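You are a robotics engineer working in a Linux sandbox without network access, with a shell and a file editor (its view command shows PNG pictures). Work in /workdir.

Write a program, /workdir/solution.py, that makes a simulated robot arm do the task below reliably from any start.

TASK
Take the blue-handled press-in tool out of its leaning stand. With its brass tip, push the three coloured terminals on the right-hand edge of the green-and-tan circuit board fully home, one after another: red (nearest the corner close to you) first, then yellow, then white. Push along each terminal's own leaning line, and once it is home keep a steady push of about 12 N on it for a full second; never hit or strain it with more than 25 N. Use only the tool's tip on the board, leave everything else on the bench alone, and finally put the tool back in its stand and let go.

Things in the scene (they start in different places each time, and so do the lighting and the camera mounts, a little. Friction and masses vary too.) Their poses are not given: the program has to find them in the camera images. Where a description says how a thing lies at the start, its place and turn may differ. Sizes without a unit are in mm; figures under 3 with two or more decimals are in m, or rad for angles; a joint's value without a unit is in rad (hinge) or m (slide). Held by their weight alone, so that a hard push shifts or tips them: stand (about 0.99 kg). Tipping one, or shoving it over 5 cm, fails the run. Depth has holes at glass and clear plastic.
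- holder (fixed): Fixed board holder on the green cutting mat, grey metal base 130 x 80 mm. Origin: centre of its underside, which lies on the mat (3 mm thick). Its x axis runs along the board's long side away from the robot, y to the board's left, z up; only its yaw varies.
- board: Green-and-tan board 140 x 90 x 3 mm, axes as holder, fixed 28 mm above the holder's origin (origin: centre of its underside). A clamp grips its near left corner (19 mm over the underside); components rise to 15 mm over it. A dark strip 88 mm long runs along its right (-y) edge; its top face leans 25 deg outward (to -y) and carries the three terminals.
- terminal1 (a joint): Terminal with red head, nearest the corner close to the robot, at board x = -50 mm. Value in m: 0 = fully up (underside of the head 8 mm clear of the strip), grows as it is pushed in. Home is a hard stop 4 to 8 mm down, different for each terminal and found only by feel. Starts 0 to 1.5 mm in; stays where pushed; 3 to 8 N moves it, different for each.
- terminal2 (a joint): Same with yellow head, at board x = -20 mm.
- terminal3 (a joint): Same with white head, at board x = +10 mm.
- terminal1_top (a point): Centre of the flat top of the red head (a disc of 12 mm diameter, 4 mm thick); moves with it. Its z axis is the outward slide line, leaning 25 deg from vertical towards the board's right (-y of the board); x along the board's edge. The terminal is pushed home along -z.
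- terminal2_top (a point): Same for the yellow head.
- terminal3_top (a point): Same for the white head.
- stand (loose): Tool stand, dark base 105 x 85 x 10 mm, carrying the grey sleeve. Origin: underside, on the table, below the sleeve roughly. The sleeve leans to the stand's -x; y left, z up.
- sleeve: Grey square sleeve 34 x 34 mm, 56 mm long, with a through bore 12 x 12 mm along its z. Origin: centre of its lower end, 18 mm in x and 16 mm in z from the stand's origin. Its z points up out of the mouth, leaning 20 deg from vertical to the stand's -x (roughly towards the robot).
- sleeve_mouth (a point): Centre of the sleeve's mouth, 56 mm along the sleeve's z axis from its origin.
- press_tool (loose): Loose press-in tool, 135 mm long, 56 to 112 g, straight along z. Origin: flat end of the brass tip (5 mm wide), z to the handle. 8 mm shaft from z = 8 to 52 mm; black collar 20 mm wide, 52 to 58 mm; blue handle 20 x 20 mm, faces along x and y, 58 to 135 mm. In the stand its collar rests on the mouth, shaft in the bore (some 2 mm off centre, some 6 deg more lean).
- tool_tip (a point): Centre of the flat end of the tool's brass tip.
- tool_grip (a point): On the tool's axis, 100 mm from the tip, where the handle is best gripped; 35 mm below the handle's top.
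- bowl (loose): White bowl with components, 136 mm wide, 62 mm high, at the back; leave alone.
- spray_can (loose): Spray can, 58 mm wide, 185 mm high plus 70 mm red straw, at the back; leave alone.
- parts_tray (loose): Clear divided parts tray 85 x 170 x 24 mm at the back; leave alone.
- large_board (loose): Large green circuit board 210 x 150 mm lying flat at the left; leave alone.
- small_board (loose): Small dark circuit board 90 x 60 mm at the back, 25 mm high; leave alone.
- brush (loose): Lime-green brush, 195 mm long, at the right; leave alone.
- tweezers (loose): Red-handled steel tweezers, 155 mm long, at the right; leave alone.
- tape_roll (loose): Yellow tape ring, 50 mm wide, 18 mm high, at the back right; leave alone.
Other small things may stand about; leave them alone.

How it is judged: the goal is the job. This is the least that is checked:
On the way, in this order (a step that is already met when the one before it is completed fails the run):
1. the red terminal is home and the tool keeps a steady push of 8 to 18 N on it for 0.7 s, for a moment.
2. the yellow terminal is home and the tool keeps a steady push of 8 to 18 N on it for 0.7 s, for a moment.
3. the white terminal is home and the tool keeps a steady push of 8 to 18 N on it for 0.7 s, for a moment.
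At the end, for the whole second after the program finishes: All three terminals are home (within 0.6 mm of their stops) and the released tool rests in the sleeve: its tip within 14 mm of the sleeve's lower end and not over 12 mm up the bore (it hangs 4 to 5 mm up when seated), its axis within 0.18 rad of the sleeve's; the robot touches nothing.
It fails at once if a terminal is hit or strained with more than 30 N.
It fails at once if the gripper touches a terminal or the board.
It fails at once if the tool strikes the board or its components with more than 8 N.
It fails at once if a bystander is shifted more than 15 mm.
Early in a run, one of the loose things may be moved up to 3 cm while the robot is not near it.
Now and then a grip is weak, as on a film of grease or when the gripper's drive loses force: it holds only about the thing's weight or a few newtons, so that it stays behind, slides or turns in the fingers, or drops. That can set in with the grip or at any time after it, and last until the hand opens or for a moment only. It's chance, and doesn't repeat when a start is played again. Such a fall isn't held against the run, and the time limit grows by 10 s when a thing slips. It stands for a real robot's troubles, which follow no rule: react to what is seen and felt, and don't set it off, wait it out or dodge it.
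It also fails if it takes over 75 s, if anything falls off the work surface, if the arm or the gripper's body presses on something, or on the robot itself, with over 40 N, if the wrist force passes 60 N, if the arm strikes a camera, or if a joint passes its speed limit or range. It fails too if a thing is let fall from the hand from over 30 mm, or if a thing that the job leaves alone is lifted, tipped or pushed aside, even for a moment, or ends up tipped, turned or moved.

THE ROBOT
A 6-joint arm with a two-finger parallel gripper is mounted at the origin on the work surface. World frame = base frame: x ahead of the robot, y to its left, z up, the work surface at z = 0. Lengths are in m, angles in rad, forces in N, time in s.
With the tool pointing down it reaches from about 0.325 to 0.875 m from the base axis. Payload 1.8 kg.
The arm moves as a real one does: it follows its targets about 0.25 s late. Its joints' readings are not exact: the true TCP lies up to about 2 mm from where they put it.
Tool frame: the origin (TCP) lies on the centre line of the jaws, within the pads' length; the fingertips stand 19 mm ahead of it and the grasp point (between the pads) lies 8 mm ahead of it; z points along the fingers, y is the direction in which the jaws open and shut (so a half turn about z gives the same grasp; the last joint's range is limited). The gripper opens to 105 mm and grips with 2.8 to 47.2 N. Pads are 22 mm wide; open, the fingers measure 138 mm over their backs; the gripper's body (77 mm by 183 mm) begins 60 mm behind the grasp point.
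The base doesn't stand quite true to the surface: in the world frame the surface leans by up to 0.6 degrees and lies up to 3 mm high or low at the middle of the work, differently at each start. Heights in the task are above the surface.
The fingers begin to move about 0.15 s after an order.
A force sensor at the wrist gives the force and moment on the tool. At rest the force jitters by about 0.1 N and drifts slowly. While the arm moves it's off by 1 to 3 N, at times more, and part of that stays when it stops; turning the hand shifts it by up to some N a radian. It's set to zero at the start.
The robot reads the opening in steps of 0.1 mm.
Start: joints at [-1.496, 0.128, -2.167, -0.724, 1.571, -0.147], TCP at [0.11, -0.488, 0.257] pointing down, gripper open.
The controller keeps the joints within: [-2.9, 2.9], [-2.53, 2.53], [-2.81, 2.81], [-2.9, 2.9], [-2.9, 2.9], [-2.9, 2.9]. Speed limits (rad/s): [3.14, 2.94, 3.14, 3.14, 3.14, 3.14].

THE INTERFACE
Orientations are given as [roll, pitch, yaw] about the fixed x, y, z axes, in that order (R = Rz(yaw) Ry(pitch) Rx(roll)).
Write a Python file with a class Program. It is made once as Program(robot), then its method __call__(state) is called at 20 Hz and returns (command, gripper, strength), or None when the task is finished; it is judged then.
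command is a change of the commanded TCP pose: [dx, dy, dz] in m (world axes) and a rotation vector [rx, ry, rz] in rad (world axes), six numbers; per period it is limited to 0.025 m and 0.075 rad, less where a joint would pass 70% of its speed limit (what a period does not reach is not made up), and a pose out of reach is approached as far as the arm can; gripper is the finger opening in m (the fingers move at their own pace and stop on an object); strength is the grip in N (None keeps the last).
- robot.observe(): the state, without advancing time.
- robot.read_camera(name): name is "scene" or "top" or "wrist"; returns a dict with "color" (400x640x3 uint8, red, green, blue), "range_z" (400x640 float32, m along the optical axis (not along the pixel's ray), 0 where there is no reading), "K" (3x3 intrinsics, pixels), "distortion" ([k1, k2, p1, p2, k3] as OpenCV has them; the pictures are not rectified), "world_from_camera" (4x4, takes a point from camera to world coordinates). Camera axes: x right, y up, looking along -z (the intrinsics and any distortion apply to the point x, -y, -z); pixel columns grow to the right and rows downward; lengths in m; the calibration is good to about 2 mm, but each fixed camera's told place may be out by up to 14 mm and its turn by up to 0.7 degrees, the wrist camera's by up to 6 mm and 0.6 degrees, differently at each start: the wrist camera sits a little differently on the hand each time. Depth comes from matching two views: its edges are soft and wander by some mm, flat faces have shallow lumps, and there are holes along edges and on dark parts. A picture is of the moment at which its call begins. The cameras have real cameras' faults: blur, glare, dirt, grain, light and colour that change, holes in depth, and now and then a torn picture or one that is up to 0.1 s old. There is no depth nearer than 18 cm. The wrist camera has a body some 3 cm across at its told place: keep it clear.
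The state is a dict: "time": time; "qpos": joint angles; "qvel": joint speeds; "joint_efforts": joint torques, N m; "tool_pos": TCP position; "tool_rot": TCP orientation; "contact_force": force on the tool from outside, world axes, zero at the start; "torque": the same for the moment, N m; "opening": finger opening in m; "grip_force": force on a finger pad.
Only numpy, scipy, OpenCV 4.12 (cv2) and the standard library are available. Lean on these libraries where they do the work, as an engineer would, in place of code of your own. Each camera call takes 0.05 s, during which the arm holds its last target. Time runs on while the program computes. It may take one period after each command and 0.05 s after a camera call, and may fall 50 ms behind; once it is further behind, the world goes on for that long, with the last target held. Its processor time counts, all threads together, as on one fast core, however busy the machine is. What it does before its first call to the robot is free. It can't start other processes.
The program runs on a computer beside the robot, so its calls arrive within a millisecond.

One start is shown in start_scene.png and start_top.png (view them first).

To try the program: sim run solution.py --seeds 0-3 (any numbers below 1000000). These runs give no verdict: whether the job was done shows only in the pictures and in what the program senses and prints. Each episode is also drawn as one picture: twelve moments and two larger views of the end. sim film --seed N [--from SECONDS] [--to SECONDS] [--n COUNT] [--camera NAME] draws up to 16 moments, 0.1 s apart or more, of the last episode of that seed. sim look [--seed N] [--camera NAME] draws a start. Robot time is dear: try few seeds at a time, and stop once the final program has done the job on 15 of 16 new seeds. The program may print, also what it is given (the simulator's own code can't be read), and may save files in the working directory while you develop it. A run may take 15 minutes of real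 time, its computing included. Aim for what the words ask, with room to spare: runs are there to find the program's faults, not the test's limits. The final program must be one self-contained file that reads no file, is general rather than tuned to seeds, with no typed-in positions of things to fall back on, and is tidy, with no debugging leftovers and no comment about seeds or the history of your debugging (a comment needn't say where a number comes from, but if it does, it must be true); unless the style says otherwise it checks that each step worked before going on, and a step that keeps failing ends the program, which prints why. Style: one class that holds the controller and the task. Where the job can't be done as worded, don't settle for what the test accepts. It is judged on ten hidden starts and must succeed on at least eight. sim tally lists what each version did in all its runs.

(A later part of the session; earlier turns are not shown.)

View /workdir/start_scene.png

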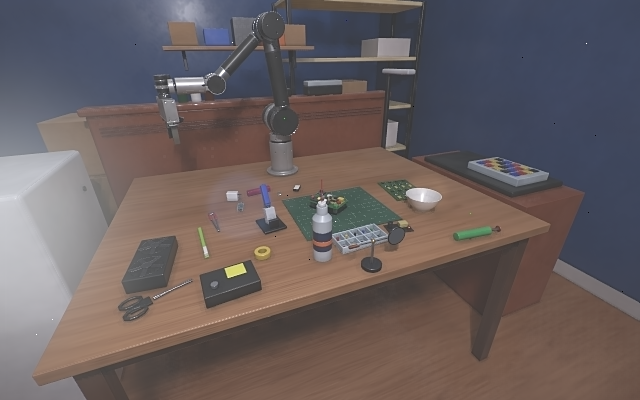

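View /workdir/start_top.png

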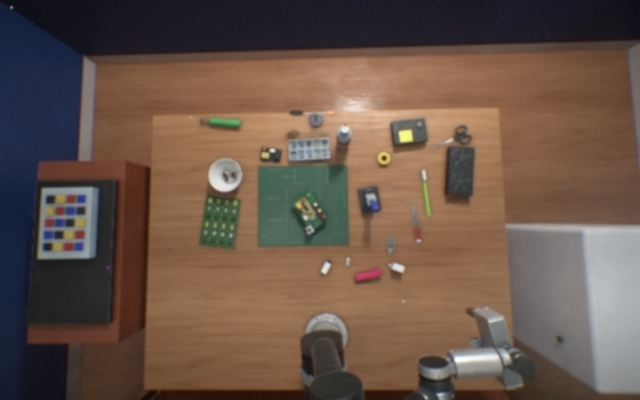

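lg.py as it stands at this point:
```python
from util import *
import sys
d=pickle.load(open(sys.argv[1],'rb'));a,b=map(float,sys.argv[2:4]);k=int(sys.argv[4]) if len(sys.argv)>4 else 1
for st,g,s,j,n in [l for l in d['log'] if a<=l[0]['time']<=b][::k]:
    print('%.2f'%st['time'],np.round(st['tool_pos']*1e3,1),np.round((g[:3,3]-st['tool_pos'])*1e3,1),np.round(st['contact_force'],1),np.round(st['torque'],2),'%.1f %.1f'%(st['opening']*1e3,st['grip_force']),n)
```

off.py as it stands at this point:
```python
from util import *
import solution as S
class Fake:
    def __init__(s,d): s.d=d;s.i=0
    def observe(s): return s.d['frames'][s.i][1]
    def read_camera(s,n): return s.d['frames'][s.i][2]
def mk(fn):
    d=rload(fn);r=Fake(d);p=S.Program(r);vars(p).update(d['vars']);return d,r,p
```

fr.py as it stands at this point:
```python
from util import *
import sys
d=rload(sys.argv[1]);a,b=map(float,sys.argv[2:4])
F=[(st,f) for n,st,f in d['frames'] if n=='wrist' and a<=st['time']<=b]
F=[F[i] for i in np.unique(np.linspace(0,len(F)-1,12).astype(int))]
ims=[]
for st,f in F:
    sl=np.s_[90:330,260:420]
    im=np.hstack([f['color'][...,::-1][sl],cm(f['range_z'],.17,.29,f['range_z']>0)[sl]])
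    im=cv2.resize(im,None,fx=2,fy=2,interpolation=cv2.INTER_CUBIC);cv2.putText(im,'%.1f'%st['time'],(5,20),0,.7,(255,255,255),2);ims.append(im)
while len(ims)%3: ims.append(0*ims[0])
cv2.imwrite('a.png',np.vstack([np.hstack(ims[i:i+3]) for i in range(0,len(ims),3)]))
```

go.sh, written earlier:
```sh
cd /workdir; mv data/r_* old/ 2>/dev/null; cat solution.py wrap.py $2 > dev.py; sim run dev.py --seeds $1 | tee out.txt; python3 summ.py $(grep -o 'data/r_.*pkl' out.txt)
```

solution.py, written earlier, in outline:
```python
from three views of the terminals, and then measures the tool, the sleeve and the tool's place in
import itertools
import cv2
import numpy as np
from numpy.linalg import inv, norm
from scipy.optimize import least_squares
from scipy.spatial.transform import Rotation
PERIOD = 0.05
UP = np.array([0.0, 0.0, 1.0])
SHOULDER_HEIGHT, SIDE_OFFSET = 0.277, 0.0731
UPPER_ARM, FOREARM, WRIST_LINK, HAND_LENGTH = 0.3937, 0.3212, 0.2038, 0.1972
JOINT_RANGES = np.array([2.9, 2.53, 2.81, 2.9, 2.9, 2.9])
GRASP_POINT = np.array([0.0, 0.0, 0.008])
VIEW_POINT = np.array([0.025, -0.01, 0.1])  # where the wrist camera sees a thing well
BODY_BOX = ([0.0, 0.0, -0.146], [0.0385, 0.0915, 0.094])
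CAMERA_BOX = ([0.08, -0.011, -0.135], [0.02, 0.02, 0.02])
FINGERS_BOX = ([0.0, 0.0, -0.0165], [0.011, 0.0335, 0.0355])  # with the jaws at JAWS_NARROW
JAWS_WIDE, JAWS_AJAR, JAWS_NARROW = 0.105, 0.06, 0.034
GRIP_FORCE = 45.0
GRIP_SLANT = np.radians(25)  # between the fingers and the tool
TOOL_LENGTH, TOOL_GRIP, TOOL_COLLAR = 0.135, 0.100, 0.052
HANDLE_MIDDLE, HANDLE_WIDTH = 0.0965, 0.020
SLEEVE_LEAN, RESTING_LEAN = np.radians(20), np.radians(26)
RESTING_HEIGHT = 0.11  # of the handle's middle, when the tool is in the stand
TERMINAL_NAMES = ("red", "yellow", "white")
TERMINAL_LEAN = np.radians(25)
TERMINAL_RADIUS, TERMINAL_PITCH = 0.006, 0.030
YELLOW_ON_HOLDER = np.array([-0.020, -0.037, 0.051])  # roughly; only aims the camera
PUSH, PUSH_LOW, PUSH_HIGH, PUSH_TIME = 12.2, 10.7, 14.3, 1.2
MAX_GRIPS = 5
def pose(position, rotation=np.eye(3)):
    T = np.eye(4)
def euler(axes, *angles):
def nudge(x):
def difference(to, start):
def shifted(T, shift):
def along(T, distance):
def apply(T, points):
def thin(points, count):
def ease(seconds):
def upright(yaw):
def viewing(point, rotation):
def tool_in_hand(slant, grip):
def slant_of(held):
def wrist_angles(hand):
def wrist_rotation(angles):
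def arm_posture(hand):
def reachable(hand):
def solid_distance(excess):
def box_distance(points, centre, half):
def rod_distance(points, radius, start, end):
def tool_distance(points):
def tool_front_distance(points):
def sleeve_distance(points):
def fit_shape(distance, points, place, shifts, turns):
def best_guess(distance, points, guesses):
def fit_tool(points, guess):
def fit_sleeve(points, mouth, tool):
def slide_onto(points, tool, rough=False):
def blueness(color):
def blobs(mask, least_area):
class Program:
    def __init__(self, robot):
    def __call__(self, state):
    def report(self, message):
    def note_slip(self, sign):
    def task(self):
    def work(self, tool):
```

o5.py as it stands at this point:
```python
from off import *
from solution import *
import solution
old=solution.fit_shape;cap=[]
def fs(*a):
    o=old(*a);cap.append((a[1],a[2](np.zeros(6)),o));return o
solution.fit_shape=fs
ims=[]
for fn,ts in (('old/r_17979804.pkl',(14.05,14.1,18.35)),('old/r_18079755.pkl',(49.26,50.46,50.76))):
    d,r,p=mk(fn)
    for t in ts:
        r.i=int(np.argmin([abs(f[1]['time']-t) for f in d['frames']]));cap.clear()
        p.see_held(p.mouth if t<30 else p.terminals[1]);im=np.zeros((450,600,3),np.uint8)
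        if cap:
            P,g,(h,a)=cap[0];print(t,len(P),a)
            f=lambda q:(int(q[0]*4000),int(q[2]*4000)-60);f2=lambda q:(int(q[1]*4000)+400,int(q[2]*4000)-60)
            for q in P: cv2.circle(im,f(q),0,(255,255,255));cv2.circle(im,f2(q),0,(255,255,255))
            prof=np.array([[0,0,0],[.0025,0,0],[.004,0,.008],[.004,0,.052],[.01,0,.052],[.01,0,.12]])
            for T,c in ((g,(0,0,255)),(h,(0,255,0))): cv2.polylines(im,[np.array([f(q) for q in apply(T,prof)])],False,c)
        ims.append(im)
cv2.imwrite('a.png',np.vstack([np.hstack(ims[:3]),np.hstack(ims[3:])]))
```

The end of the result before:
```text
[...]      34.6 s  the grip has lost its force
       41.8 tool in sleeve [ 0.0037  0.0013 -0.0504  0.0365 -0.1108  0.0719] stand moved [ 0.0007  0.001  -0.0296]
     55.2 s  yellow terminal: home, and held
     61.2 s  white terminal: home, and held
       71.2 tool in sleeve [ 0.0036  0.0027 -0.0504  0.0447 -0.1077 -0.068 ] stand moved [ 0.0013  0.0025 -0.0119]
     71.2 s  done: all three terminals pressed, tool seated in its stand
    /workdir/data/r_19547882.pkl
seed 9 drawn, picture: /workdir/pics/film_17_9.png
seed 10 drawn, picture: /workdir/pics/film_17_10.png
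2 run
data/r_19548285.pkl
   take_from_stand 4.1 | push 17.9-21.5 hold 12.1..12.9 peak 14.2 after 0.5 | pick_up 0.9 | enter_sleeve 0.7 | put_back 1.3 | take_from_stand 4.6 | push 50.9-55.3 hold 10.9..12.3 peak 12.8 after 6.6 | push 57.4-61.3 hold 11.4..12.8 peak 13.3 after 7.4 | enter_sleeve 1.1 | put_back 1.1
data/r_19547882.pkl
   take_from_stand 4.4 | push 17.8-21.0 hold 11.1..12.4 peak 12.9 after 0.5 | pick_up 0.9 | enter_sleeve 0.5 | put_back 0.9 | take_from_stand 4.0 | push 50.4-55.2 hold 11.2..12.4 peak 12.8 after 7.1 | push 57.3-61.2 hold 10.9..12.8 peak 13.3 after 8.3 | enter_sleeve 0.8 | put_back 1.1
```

```bash
cd /workdir; sim film --seed 9 --from 21.5 --to 41 --n 16 --camera wrist; bash go.sh 11-12 i4.py; ls -t pics | head -4; cp pics/$(ls -t pics | grep part | head -1) w.png
```

View /workdir/w.png

View /workdir/pics/film_17_9.png

```text
picture: /workdir/pics/part_1_9.png
seed 11: ran (75.02 s, 0.42 s of it while the program computed)
  peaks (forces smoothed over 0.04 s; joint_speed as a share of its limit): {'wrist_N': 21.61, 'joint_speed': 0.51}
  printed:
       mount [ 0.0052 -0.0019 -0.0013  0.0121  0.0045  0.0046] mouth [ 0.4934 -0.2502  0.0648] aim err [-0.0057 -0.0007 -0.0057]
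       9.1 tool in sleeve [ 0.0039  0.0001 -0.05    0.0117 -0.1145 -0.0044] stand moved [0. 0. 0.]
     11.4 s  the grip has lost its force
       14.9 tool in sleeve [ 0.0046  0.     -0.0499 -0.0023 -0.1216 -0.0151] stand moved [-0.     -0.0001  0.0141]
     26.8 s  red terminal: home, and held
     32.6 s  yellow terminal: home, and held
     38.7 s  white terminal: home, and held
       INJECT drop 41.0583
     41.6 s  the grip has lost its force
     42.0 s  the tool has left the fingers
     58.4 s  the tip missed the bore
     63.0 s  the tip missed the bore
     67.5 s  the tip missed the bore
     72.2 s  the tip missed the bore
    /workdir/data/r_19719445.pkl
     73.6 s  giving up: the tip does not enter the sleeve
    /workdir/data/r_19720603.pkl
seed 12: ran (58.8 s, 0.45 s of it while the program computed)
  peaks (forces smoothed over 0.04 s; joint_speed as a share of its limit): {'wrist_N': 11.76, 'joint_speed': 0.54}
  printed:
       mount [-0.0012  0.0001  0.0054 -0.0041 -0.0007  0.0006] mouth [ 0.4703 -0.2266  0.0687] aim err [-0.0048 -0.0043 -0.0019]
       9.1 tool in sleeve [ 0.0032 -0.002  -0.0506 -0.0147 -0.1087 -0.0171] stand moved [0. 0. 0.]
     22.1 s  red terminal: home, and held
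     28.1 s  yellow terminal: home, and held
     34.4 s  white terminal: home, and held
       INJECT drop 36.7
     37.5 s  the tool has left the fingers
       57.2 tool in sleeve [ 0.0038  0.0004 -0.0504 -0.0143 -0.113   0.0095] stand moved [-0.0009 -0.0001 -0.0071]
     57.2 s  done: all three terminals pressed, tool seated in its stand
    /workdir/data/r_19674687.pkl
seed 11 drawn, picture: /workdir/pics/film_19_11.png
seed 12 drawn, picture: /workdir/pics/film_19_12.png
2 run
data/r_19719445.pkl
   take_from_stand 1.1 | put_back 1.4 | take_from_stand 3.4 | push 23.5-26.8 hold 11.2..13.6 peak 14.0 after 0.5 | push 28.9-32.5 hold 10.7..12.7 peak 12.9 after 2.0 | push 34.5-38.7 hold 11.0..12.8 peak 16.1 after 8.2 | pick_up 14.1 | enter_sleeve 23.7 | enter_sleeve 23.9 | enter_sleeve 19.6 | enter_sleeve 20.6
data/r_19720603.pkl
   take_from_stand 1.1 | put_back 1.4 | take_from_stand 3.4 | push 23.5-26.8 hold 11.2..13.6 peak 14.0 after 0.5 | push 28.9-32.5 hold 10.7..12.7 peak 12.9 after 2.0 | push 34.5-38.7 hold 11.0..12.8 peak 16.1 after 8.2 | pick_up 14.1 | enter_sleeve 23.7 | enter_sleeve 23.9 | enter_sleeve 19.6 | enter_sleeve 20.6
data/r_19674687.pkl
   take_from_stand 3.3 | push 18.2-22.1 hold 10.9..12.2 peak 12.6 after 6.8 | push 24.1-28.0 hold 11.3..12.3 peak 12.5 after 7.7 | push 30.1-34.3 hold 11.4..12.3 peak 12.8 after 9.1 | pick_up 0.9 | enter_sleeve 1.3 | put_back 1.0
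film_19_12.png
film_19_11.png
part_1_9.png
film_17_10.png
```

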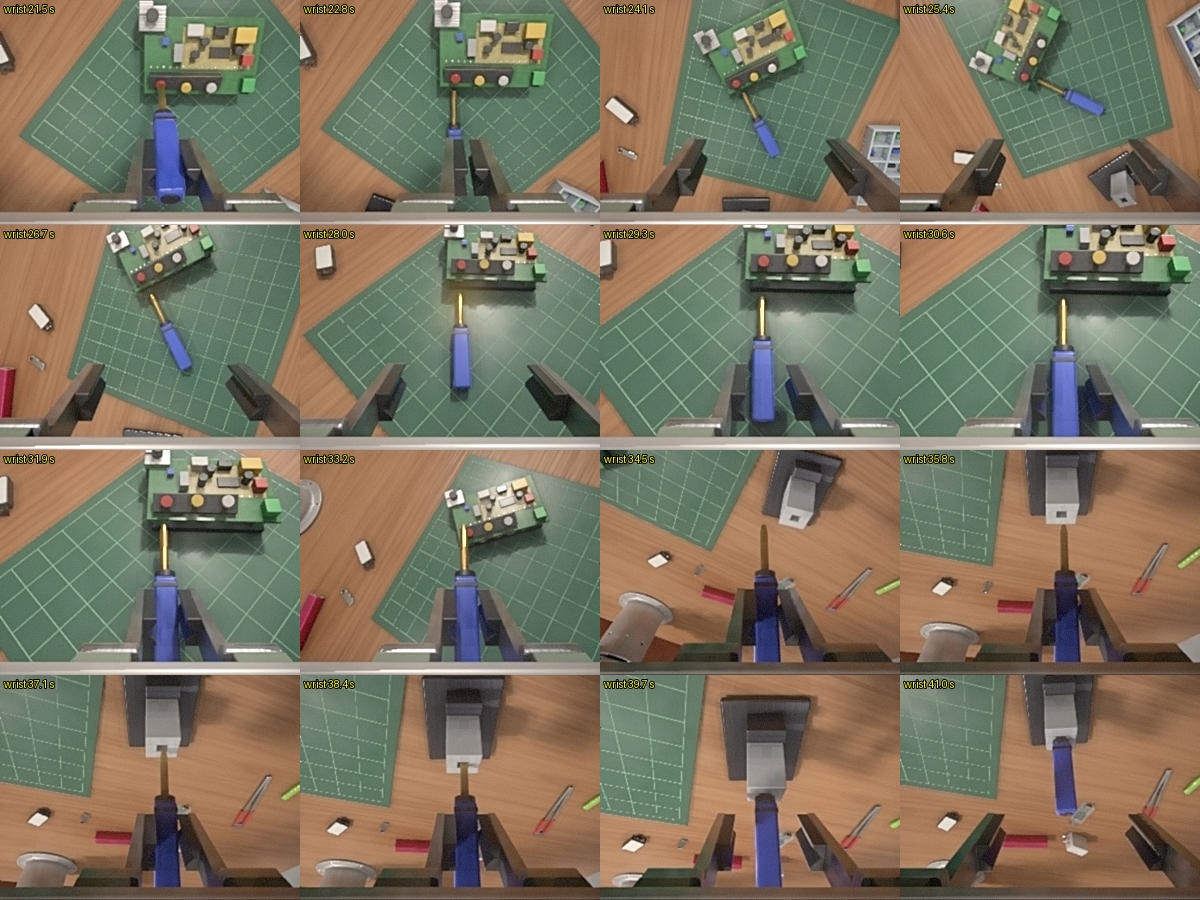

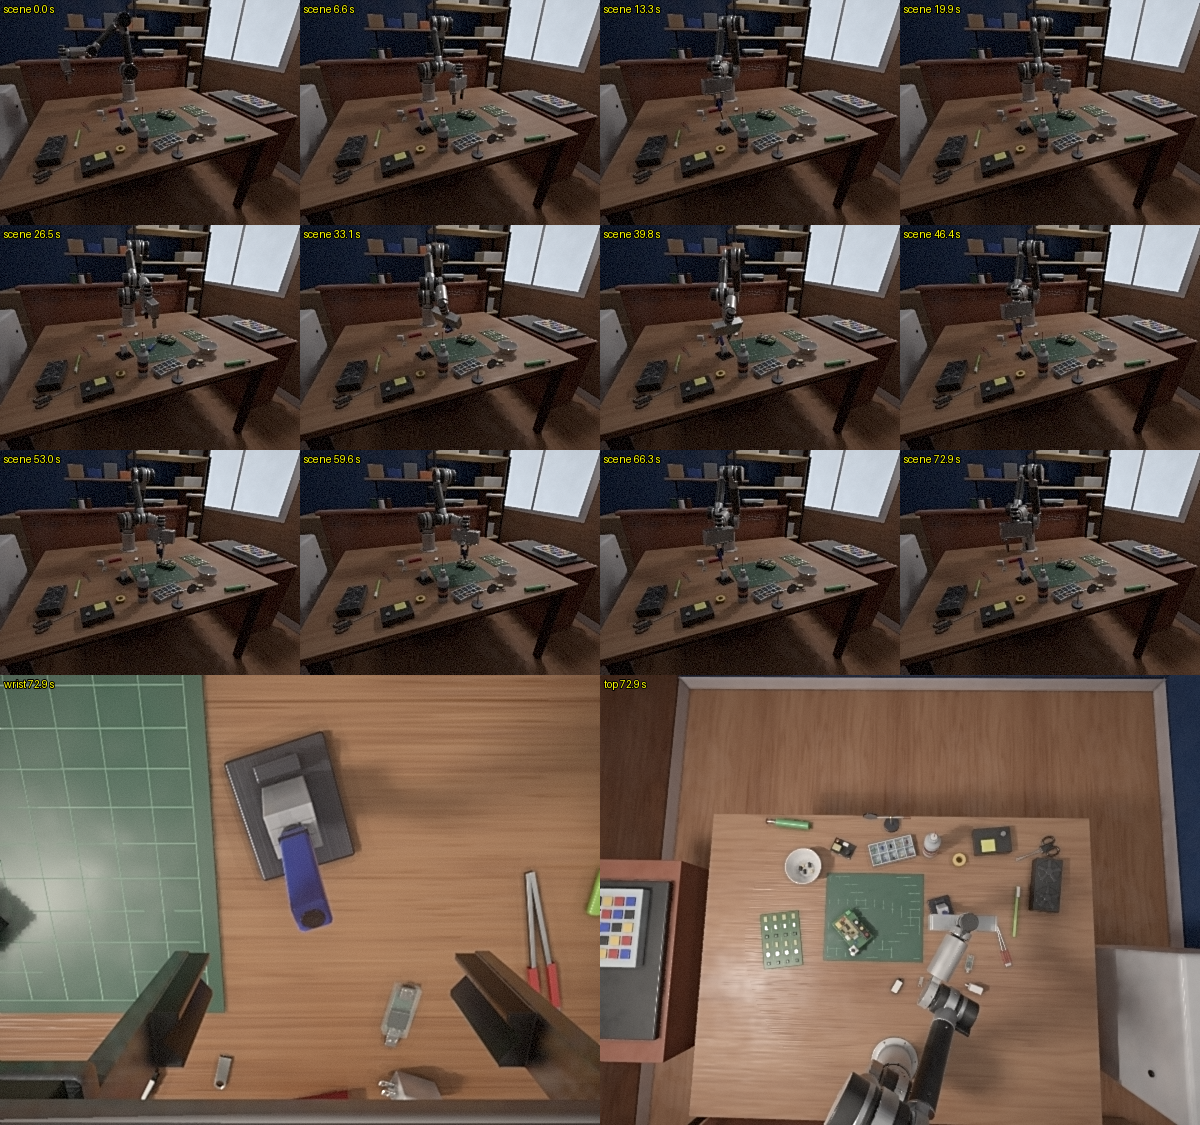

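```bash
cd /workdir; sim film --seed 11 --from 43 --to 63 --n 16 --camera wrist;  cp pics/$(ls -t pics | grep part | head -1) w.png; python3 lg.py data/r_19720603.pkl 47 59 4; cp data/r_19720603* data/r_19674687* old/
cat > o8.py <<'E'
from off import *
from solution import *
d,r,p=mk('old/r_19720603.pkl');print(p.held[:3,3],np.degrees(slant_of(p.held)));g=None
for i,(n,st,f) in enumerate(d['frames']):
    r.i=i
    if 42<st['time'] and st['opening']>.05:
        o=p.see_lying_tool(g);g=o;print(st['time'],None if o is None else (o[:3,3],o[:3,2],o[:3,0]))
    elif st['time']>52:
        h=p.see_held(p.mouth);s=p.see_sleeve();print(st['time'],None if h is None else (h[:3,3],np.degrees(slant_of(h))),None if s is None else s[:3,3])
E
python3 o8.py
```

View /workdir/w.png

```text
picture: /workdir/pics/part_2_11.png
47.03 [ 301.1 -257.8   88.8] [ 6.   4.  -9.8] [-0.8  0.3  0.4] [-0.1   0.41  0.01] 105.0 0.0 work/pick_up/move
47.23 [ 302.8 -257.7   84.9] [ 15.2   6.8 -19.3] [-0.2  0.7  0.3] [-0.09  0.41 -0.01] 75.0 0.0 work/pick_up/move
47.43 [ 312.2 -254.9   72. ] [ 16.5   6.8 -19.9] [-1.3  0.9 -0.1] [-0.09  0.42 -0.  ] 38.6 0.0 work/pick_up/move
47.63 [ 322.6 -251.9   58.6] [ 10.7   5.  -12.2] [-0.4  0.5  0.5] [-0.09  0.41  0.  ] 34.1 0.0 work/pick_up/settle/rest/wait
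47.83 [ 330.7 -249.4   48.7] [ 2.6  2.5 -2.3] [-0.5  0.8  0.4] [-0.08  0.41  0.  ] 34.0 0.0 work/pick_up/settle/rest/wait
48.03 [ 333.9 -249.2   47.8] [-0.6  2.3 -1.4] [-0.9  0.7  0.2] [-0.08  0.41  0.  ] 34.0 0.0 work/pick_up/settle/rest
48.23 [ 334.5 -249.2   47.6] [-1.2  2.3 -1.1] [-0.9  0.6  0.3] [-0.08  0.41  0.  ] 34.0 0.0 work/pick_up/settle
48.43 [ 334.3 -248.7   46.8] [ 0.3  2.1 -1.9] [-0.9  0.6  0.5] [-0.09  0.41 -0.  ] 34.0 0.0 work/pick_up/slide
48.63 [ 334.3 -247.8   45.4] [ 4.2  2.1 -5.3] [-0.7  0.6  0.8] [-0.08  0.41  0.01] 34.0 0.0 work/pick_up/slide
48.83 [ 337.1 -246.3   41.6] [ 5.7  1.6 -6.6] [-0.8  0.3  0.2] [-0.08  0.41  0.01] 34.0 0.0 work/pick_up/slide
49.03 [ 341.  -244.9   36.7] [ 6.1  1.1 -6.7] [-1.   0.6  0.2] [-0.08  0.41  0.01] 34.0 0.0 work/pick_up/slide
49.23 [ 345.3 -243.8   31.8] [ 5.8  1.  -6.6] [-0.9  0.7  0.7] [-0.08  0.42  0.01] 34.0 0.0 work/pick_up/slide
49.43 [ 349.7 -243.2   27.8] [-1.8 -0.3  1.1] [-2.7  0.6  7.9] [-0.07 -0.19  0.03] 34.0 3.7 work/pick_up/slide/wait
49.63 [ 351.7 -243.2   27.4] [-3.8 -0.3  1.5] [-4.   0.8 13.7] [-0.07 -0.75  0.02] 34.0 6.6 work/pick_up/slide/wait
49.83 [ 351.7 -243.2   27.3] [-3.7 -0.3  1.6] [-4.3  0.8 12.7] [-0.08 -0.61  0.01] 34.0 6.2 work/pick_up/grip/settle/rest/wait
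50.03 [ 351.5 -242.9   27.4] [-3.6 -0.7  1.6] [-1.  -2.2 11.7] [-0.55 -0.99 -0.36] 34.1 5.7 work/pick_up/grip/settle/rest/wait
50.23 [ 351.5 -242.8   27.4] [-3.5 -0.8  1.5] [-0.1 -2.4 11.5] [-0.58 -1.07 -0.38] 34.1 5.6 work/pick_up/grip/settle
50.43 [ 351.2 -242.4   27.7] [-3.3 -1.2  1.2] [-0.3 -0.5  5.2] [-0.26 -0.3  -0.13] 34.1 2.5 work/pick_up/grip/wait
50.63 [ 349.9 -241.9   28.2] [-1.9 -1.6  0.7] [-0.3  0.5  2. ] [-0.1   0.12 -0.01] 19.2 45.0 work/pick_up/grip/wait
50.83 [ 348.  -243.4   29. ] [-0.  -0.1 -0.1] [-1.1  0.5 -0.8] [-0.1  0.5  0. ] 19.2 44.1 work/pick_up/grip/wait
51.03 [ 347.4 -244.    29.4] [0.6 0.5 6.4] [-0.8  0.7 -0.6] [-0.1   0.51  0.01] 19.2 44.1 work/pick_up/move
51.23 [ 348.1 -245.4   32.6] [-0.1  1.8 24.8] [-1.1  0.7 -1.1] [-0.12  0.52 -0.  ] 19.2 44.1 work/pick_up/move
51.43 [ 348.6 -246.3   48.8] [-0.6  2.8 32.1] [-1.4  0.7  0.2] [-0.11  0.51  0.  ] 19.2 44.1 work/pick_up/move
51.63 [ 348.8 -246.8   71.3] [-0.9  3.3 33.3] [-1.5  1.7 -0.1] [-0.1   0.51 -0.  ] 19.2 44.1 work/pick_up/move
51.83 [ 348.9 -246.9   94.6] [-0.9  3.4 33. ] [-0.8 -0.2 -0.3] [-0.11  0.51  0.  ] 19.2 44.1 work/pick_up/move
52.03 [ 348.9 -246.9  118. ] [-0.9  3.4 20.9] [-1.   0.8 -0.8] [-0.1   0.49  0.  ] 19.2 44.1 work/pick_up/move
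52.23 [ 349.  -247.3  136.2] [-1.   3.7  5.1] [-0.9  0.7 -0.3] [-0.1   0.48  0.  ] 19.2 44.1 work/put_back/enter_sleeve/move
52.43 [ 347.9 -247.   139.4] [0.7 3.4 7.9] [-0.5  0.3 -1.3] [-0.11  0.5   0.  ] 19.2 44.1 work/put_back/enter_sleeve/move
52.63 [ 345.5 -245.   142.1] [ 5.5  1.4 14.5] [-0.5  1.2 -1.1] [-0.1   0.5   0.02] 19.2 44.1 work/put_back/enter_sleeve/move
52.83 [ 346.6 -244.5  149.1] [10.3  0.9 18.7] [-0.7 -0.3 -0.4] [-0.15  0.44  0.01] 19.2 44.1 work/put_back/enter_sleeve/move
53.03 [ 351.  -245.1  159.1] [14.8  1.3 18.4] [-1.3  0.8 -0.9] [-0.17  0.4   0.  ] 19.2 44.1 work/put_back/enter_sleeve/move
53.23 [ 358.4 -245.5  169.6] [18.1  1.5 15.6] [-1.3 -0.2 -0.9] [-0.18  0.33 -0.  ] 19.2 44.1 work/put_back/enter_sleeve/move
53.43 [ 367.7 -245.5  177.8] [20.5  1.4 13.2] [-0.6 -0.3 -0.9] [-0.21  0.26 -0.  ] 19.2 44.1 work/put_back/enter_sleeve/move
53.63 [ 378.5 -245.7  184.3] [22.1  1.4 11.1] [ 1.1  0.5 -0.7] [-0.22  0.19 -0.  ] 19.2 44.1 work/put_back/enter_sleeve/move
53.83 [ 390.2 -245.9  189.3] [23.3  1.4  9.1] [-0.3  0.8 -0.4] [-0.22  0.11  0.01] 19.2 44.1 work/put_back/enter_sleeve/move
54.03 [ 403.2 -246.9  197.2] [23.4  2.2  2.9] [ 0.8  0.3 -0.5] [-0.22  0.02  0.  ] 19.2 44.1 work/put_back/enter_sleeve/move
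54.23 [ 415.8 -247.2  199.9] [23.9  2.4  0.9] [ 0.5  0.1 -0.6] [-0.22 -0.05 -0.  ] 19.2 44.1 work/put_back/enter_sleeve/move
54.43 [ 428.7 -247.6  201.3] [24.2  2.6 -1.1] [ 0.8  1.2 -1.4] [-0.21 -0.13 -0.  ] 19.2 44.1 work/put_back/enter_sleeve/move
54.63 [ 441.7 -248.1  201.5] [23.5  2.8 -3.5] [ 1.8 -0.6 -0.9] [-0.19 -0.2  -0.  ] 19.2 44.1 work/put_back/enter_sleeve/move
54.83 [ 454.4 -248.5  200.2] [19.7  3.1 -5.8] [ 1.9  0.3 -1.3] [-0.17 -0.29  0.  ] 19.2 44.1 work/put_back/enter_sleeve/move
55.03 [ 464.8 -248.6  197.2] [13.5  3.2 -7.1] [ 1.9 -0.1 -1.5] [-0.14 -0.35 -0.01] 19.2 44.1 work/put_back/enter_sleeve/move
55.23 [ 473.7 -248.7  193.4] [ 5.1  3.3 -5.7] [ 2.6  0.4 -2.1] [-0.12 -0.4  -0.  ] 19.2 44.1 work/put_back/enter_sleeve/move
55.43 [ 478.2 -247.5  189. ] [ 0.6  2.1 -1.3] [ 2.  -0.1 -1.6] [-0.11 -0.42 -0.  ] 19.2 44.1 work/put_back/enter_sleeve/rest/wait
55.63 [ 479.6 -247.5  188.6] [-0.7  2.  -2. ] [ 2.4  0.  -1.3] [-0.1  -0.41  0.  ] 19.2 44.1 work/put_back/enter_sleeve/move
55.98 [ 479.8 -247.5  187.9] [ -0.2   1.7 -10.8] [ 2.3  0.1 -1.3] [-0.1  -0.4   0.01] 19.2 44.1 work/put_back/enter_sleeve/move
56.18 [ 482.  -248.6  183.5] [ -1.6   2.6 -14.5] [ 2.  -0.2 -1. ] [-0.1 -0.4  0. ] 19.2 44.1 work/put_back/enter_sleeve/move
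56.43 [ 481.9 -248.4  172.2] [-1.5  2.4 -3.2] [ 2.1 -0.2 -1.5] [-0.1  -0.42 -0.  ] 19.2 44.1 work/put_back/enter_sleeve/settle/rest/wait
56.63 [ 481.8 -248.3  170.3] [-1.4  2.3 -1.3] [ 2.3  0.1 -1.4] [-0.1  -0.42  0.  ] 19.2 44.1 work/put_back/enter_sleeve/settle
56.83 [ 481.6 -248.2  169.8] [-1.3  2.1 -0.8] [ 2.4  0.  -1.2] [-0.11 -0.42  0.  ] 19.2 44.1 work/put_back/enter_sleeve/settle
57.03 [ 480.9 -247.5  168.8] [-0.1  1.4 -1.2] [ 2.2  0.1 -1.4] [-0.1  -0.41 -0.  ] 19.2 44.1 work/put_back/enter_sleeve/slide
57.23 [ 480.7 -247.   168.1] [ 1.2  0.6 -3.5] [ 2.2 -0.1 -1.5] [-0.1  -0.41 -0.01] 19.2 44.1 work/put_back/enter_sleeve/slide
57.43 [ 481.3 -246.8  165.9] [ 1.7  0.  -4.6] [ 2.   0.2 -1.6] [-0.1  -0.4   0.01] 19.2 44.1 work/put_back/enter_sleeve/slide
57.63 [ 482.1 -246.6  162.2] [ 2.1 -0.5 -4.1] [ 1.9 -0.2 -1.5] [-0.13 -0.39  0.03] 19.2 44.1 work/put_back/enter_sleeve/slide
57.83 [ 483.3 -246.4  159. ] [ 2.  -1.  -4.1] [ 2.3  0.1 -1.5] [-0.1  -0.41  0.01] 19.2 44.1 work/put_back/enter_sleeve/slide
58.03 [ 484.3 -246.6  155.8] [-0.  -0.5  2.2] [-0.8  2.4 11.7] [ 0.64  1.42 -0.13] 19.2 44.1 work/put_back/enter_sleeve/slide/wait
58.23 [ 484.8 -246.7  155.1] [-0.6 -0.4  2.9] [-2.7  3.6 19.3] [ 0.99  2.39 -0.19] 19.2 44.1 work/put_back/enter_sleeve/slide/wait
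58.43 [ 484.8 -246.7  155.1] [-0.9 -0.3  3.7] [-2.5  3.6 19.3] [ 0.99  2.39 -0.19] 19.2 44.1 work/put_back/enter_sleeve/slide
58.63 [ 484.8 -246.7  155.1] [-2.5  0.2  8.2] [-2.7  3.6 19.3] [ 0.99  2.4  -0.19] 19.2 44.1 work/put_back/enter_sleeve/slide
58.83 [ 484.1 -246.3  156. ] [-3.7  0.2 13. ] [ 1.8 -0.1  0.5] [-0.08 -0.08  0.01] 19.2 44.2 work/put_back/enter_sleeve/slide
[0.0574 0.     0.0794] 49.91925680980275
43.5083 (array([ 0.4397, -0.2196,  0.0056]), array([-0.9678, -0.2515, -0.006 ]), array([-0.0074,  0.0048,  1.    ]))
43.5583 (array([ 0.4405, -0.2197,  0.0059]), array([-0.9704, -0.2414, -0.008 ]), array([-0.0107,  0.0098,  0.9999]))
43.6833 (array([ 0.4405, -0.22  ,  0.0055]), array([-0.9695, -0.2449, -0.0047]), array([-0.0039, -0.0039,  1.    ]))
43.8333 (array([ 0.4398, -0.22  ,  0.0058]), array([-0.97  , -0.2429, -0.007 ]), array([-0.0124,  0.0206,  0.9997]))
46.7333 (array([ 0.4405, -0.2209,  0.0063]), array([-0.97  , -0.2429, -0.0088]), array([-0.0103,  0.0048,  0.9999]))
46.7833 (array([ 0.44  , -0.2207,  0.0065]), array([-0.9696, -0.2446, -0.0112]), array([-0.0154,  0.0154,  0.9998]))
46.8333 (array([ 0.4394, -0.2201,  0.0062]), array([-0.9611, -0.276 , -0.0081]), array([-0.0061, -0.008 ,  0.9999]))
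55.6333 None [ 0.4924 -0.2491  0.0651]
55.6833 None [ 0.4924 -0.2493  0.0649]
55.7333 None [ 0.4925 -0.2491  0.065 ]
56.2333 None [ 0.4924 -0.2492  0.0649]
60.2833 None [ 0.4925 -0.249   0.065 ]
60.3333 None [ 0.4923 -0.2495  0.065 ]
60.3833 None [ 0.4924 -0.2492  0.0651]
60.8833 None [ 0.4927 -0.2486  0.0649]
64.8333 (array([0.0527, 0.0039, 0.0753]), np.float64(49.462776991051086)) [ 0.4925 -0.2489  0.065 ]
64.8833 None [ 0.4924 -0.2495  0.0651]
64.9333 None [ 0.4924 -0.2494  0.065 ]
65.4333 None [ 0.4924 -0.2493  0.065 ]
69.4833 (array([0.0529, 0.0042, 0.0753]), np.float64(49.611036632159056)) [ 0.4924 -0.2493  0.0649]
69.5333 None [ 0.4925 -0.2491  0.065 ]
69.5833 None [ 0.4926 -0.2485  0.065 ]
70.0833 None [ 0.4923 -0.2495  0.065 ]
```

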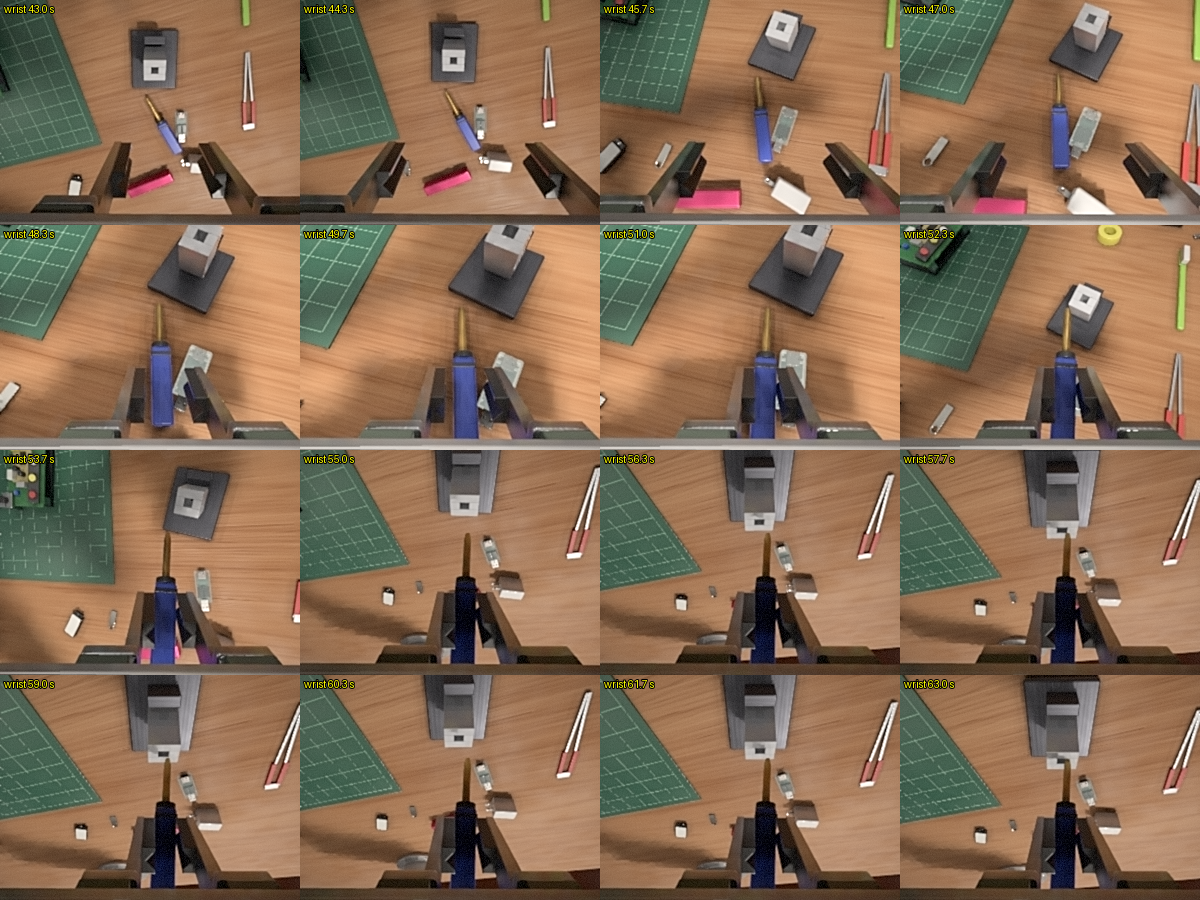

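```bash
cd /workdir; sed -i "s/^for fn,ts in .*/for fn,ts in (('old\/r_19720603.pkl',(19,55.63,55.73,64.83)),('old\/r_19674687.pkl',(51,52))):/; s/p.mouth if t<30 else p.terminals\[1\]/p.mouth/; s/print(t,len(P),a)/print(t,len(P),a,h[:3,3])/" o5.py; python3 o5.py; cp a.png w.png; python3 fr.py old/r_19720603.pkl 55 56.3; python3 lg.py old/r_19720603.pkl 2 7 1 | grep -A1 'rest$\|rest/wait' | cut -c1-60,110- | tail -40
```

View /workdir/w.png

View /workdir/a.png

```text
19 737 0.9959294436906377 [ 0.0399 -0.0002  0.0987]
55.63 790 0.8037974683544303 [0.0898 0.0028 0.1193]
55.73 773 0.8007761966364813 [0.0896 0.0027 0.1194]
64.83 720 0.9819444444444444 [0.0545 0.0039 0.0768]
2.70 [525.9  49.9 173.2] [ 12.8  11.9 -22.2] [0.3 0.5 0.4] [t/wait
2.75 [528.5  53.9 167.8] [ 10.1   8.  -16.8] [-0.2  0.5 -0. rest/wait
2.80 [530.3  56.6 163. ] [  8.4   5.2 -12. ] [ 1.  -0.8  0.1rest/wait
2.85 [532.   58.4 159.5] [ 6.7  3.4 -8.5] [-0.3 -0.   0.3] [t/wait
2.90 [533.6  59.4 157.1] [ 5.   2.4 -6.1] [-0.3  0.1  0.2] [t/wait
2.95 [535.1  60.  155.6] [ 3.6  1.8 -4.6] [-0.3 -0.1  0.4] [t/wait
3.00 [536.1  60.4 154.7] [ 2.5  1.5 -3.7] [-0.4  0.4  0.2] [t
3.05 [536.9  60.6 154.2] [ 1.7  1.2 -3.2] [-0.4  0.1  0.2] [t
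3.10 [537.5  60.8 153.8] [ 1.2  1.  -2.8] [-0.4 -0.1  0.2] [t
3.15 [537.9  60.9 153.6] [ 0.8  0.9 -2.6] [-0.6  0.2  0.2] [t
3.20 [538.2  61.  153.3] [ 0.5  0.8 -2.3] [-0.6 -0.   0.1] [
3.25 [538.3  61.  153. ] [ 0.3  0.2 -2.1] [-0.6 -0.1 -0. ] [e
--
4.45 [539.1  24.5 147.7] [ -5.6 -11.8  -5.8] [ 0.  -0.6 -0.5rest/wait
4.50 [538.7  22.1 147.1] [-5.2 -9.3 -5.2] [ 0.  -1.6 -0.6] [t/wait
4.55 [538.6  20.  146.7] [-5.1 -7.3 -4.9] [-0.3 -0.9 -0.7] [t/wait
4.60 [538.4  18.4 146.4] [-4.9 -5.7 -4.5] [-0.2 -0.8 -0.6] [t/wait
4.65 [538.3  17.4 146.2] [-4.8 -4.7 -4.3] [ 0.2 -1.2 -0.8] [t/wait
4.70 [538.2  16.7 146.1] [-4.7 -4.  -4.2] [ 0.3 -1.1 -0.9] [t/wait
4.75 [537.7  16.2 145.8] [-4.2 -3.5 -3.9] [ 0.6 -0.6 -1. ] [t
4.80 [536.8  15.6 145.2] [-3.3 -2.9 -3.3] [ 0.4 -0.7 -0.6] [t
4.85 [536.   15.  144.6] [-2.5 -2.3 -2.8] [ 0.6 -1.  -0.6] [t
4.90 [535.4  14.3 144.2] [-1.9 -1.6 -2.4] [ 0.2 -0.9 -0.8] [t
4.95 [535.   13.8 143.9] [-1.5 -1.1 -2. ] [ 0.7 -1.3 -0.9] [t
5.00 [534.7  13.3 143.7] [-1.2 -0.6 -1.8] [ 0.4 -1.6 -0.7] [t
5.05 [534.4  13.  143.4] [-0.9 -0.  -1.5] [ 0.3 -1.2 -0.7] [e
--
6.25 [526.9  24.5 139.5] [6.  7.6 9. ] [ 1.5 -0.1 -0.6] [-0.ait
6.30 [527.   25.5 139.9] [6.  6.6 8.5] [ 1.4  0.1 -0.4] [-0.ait
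6.35 [527.   26.3 140.3] [6.  5.8 8.2] [ 1.4 -0.4 -0.5] [-0.ait
6.40 [527.   27.  140.7] [5.9 5.2 7.8] [ 1.3  0.3 -0.2] [-0.ait
6.45 [527.3  27.5 141.1] [5.6 4.6 7.4] [ 0.9  0.2 -0.4] [-0.ait
6.50 [528.2  28.2 142.1] [4.7 3.9 6.3] [ 0.5  0.6 -0.6] [ 0.ait
6.55 [529.4  28.8 143.6] [3.6 3.3 4.9] [1.3 0.8 0. ] [ 0.02 
6.60 [530.3  29.4 145. ] [2.6 2.7 3.5] [1.2 1.  0. ] [ 0.01 
6.65 [531.   29.9 146.2] [1.9 2.2 2.2] [1.4 0.9 0. ] [ 0.01 
6.70 [531.5  30.4 147.2] [1.4 1.7 1.2] [ 1.4  0.8 -0.5] [ 0.
6.75 [531.9  30.7 147.9] [1.  1.4 2.1] [1.3 0.8 0.3] [ 0.01 d/move
```

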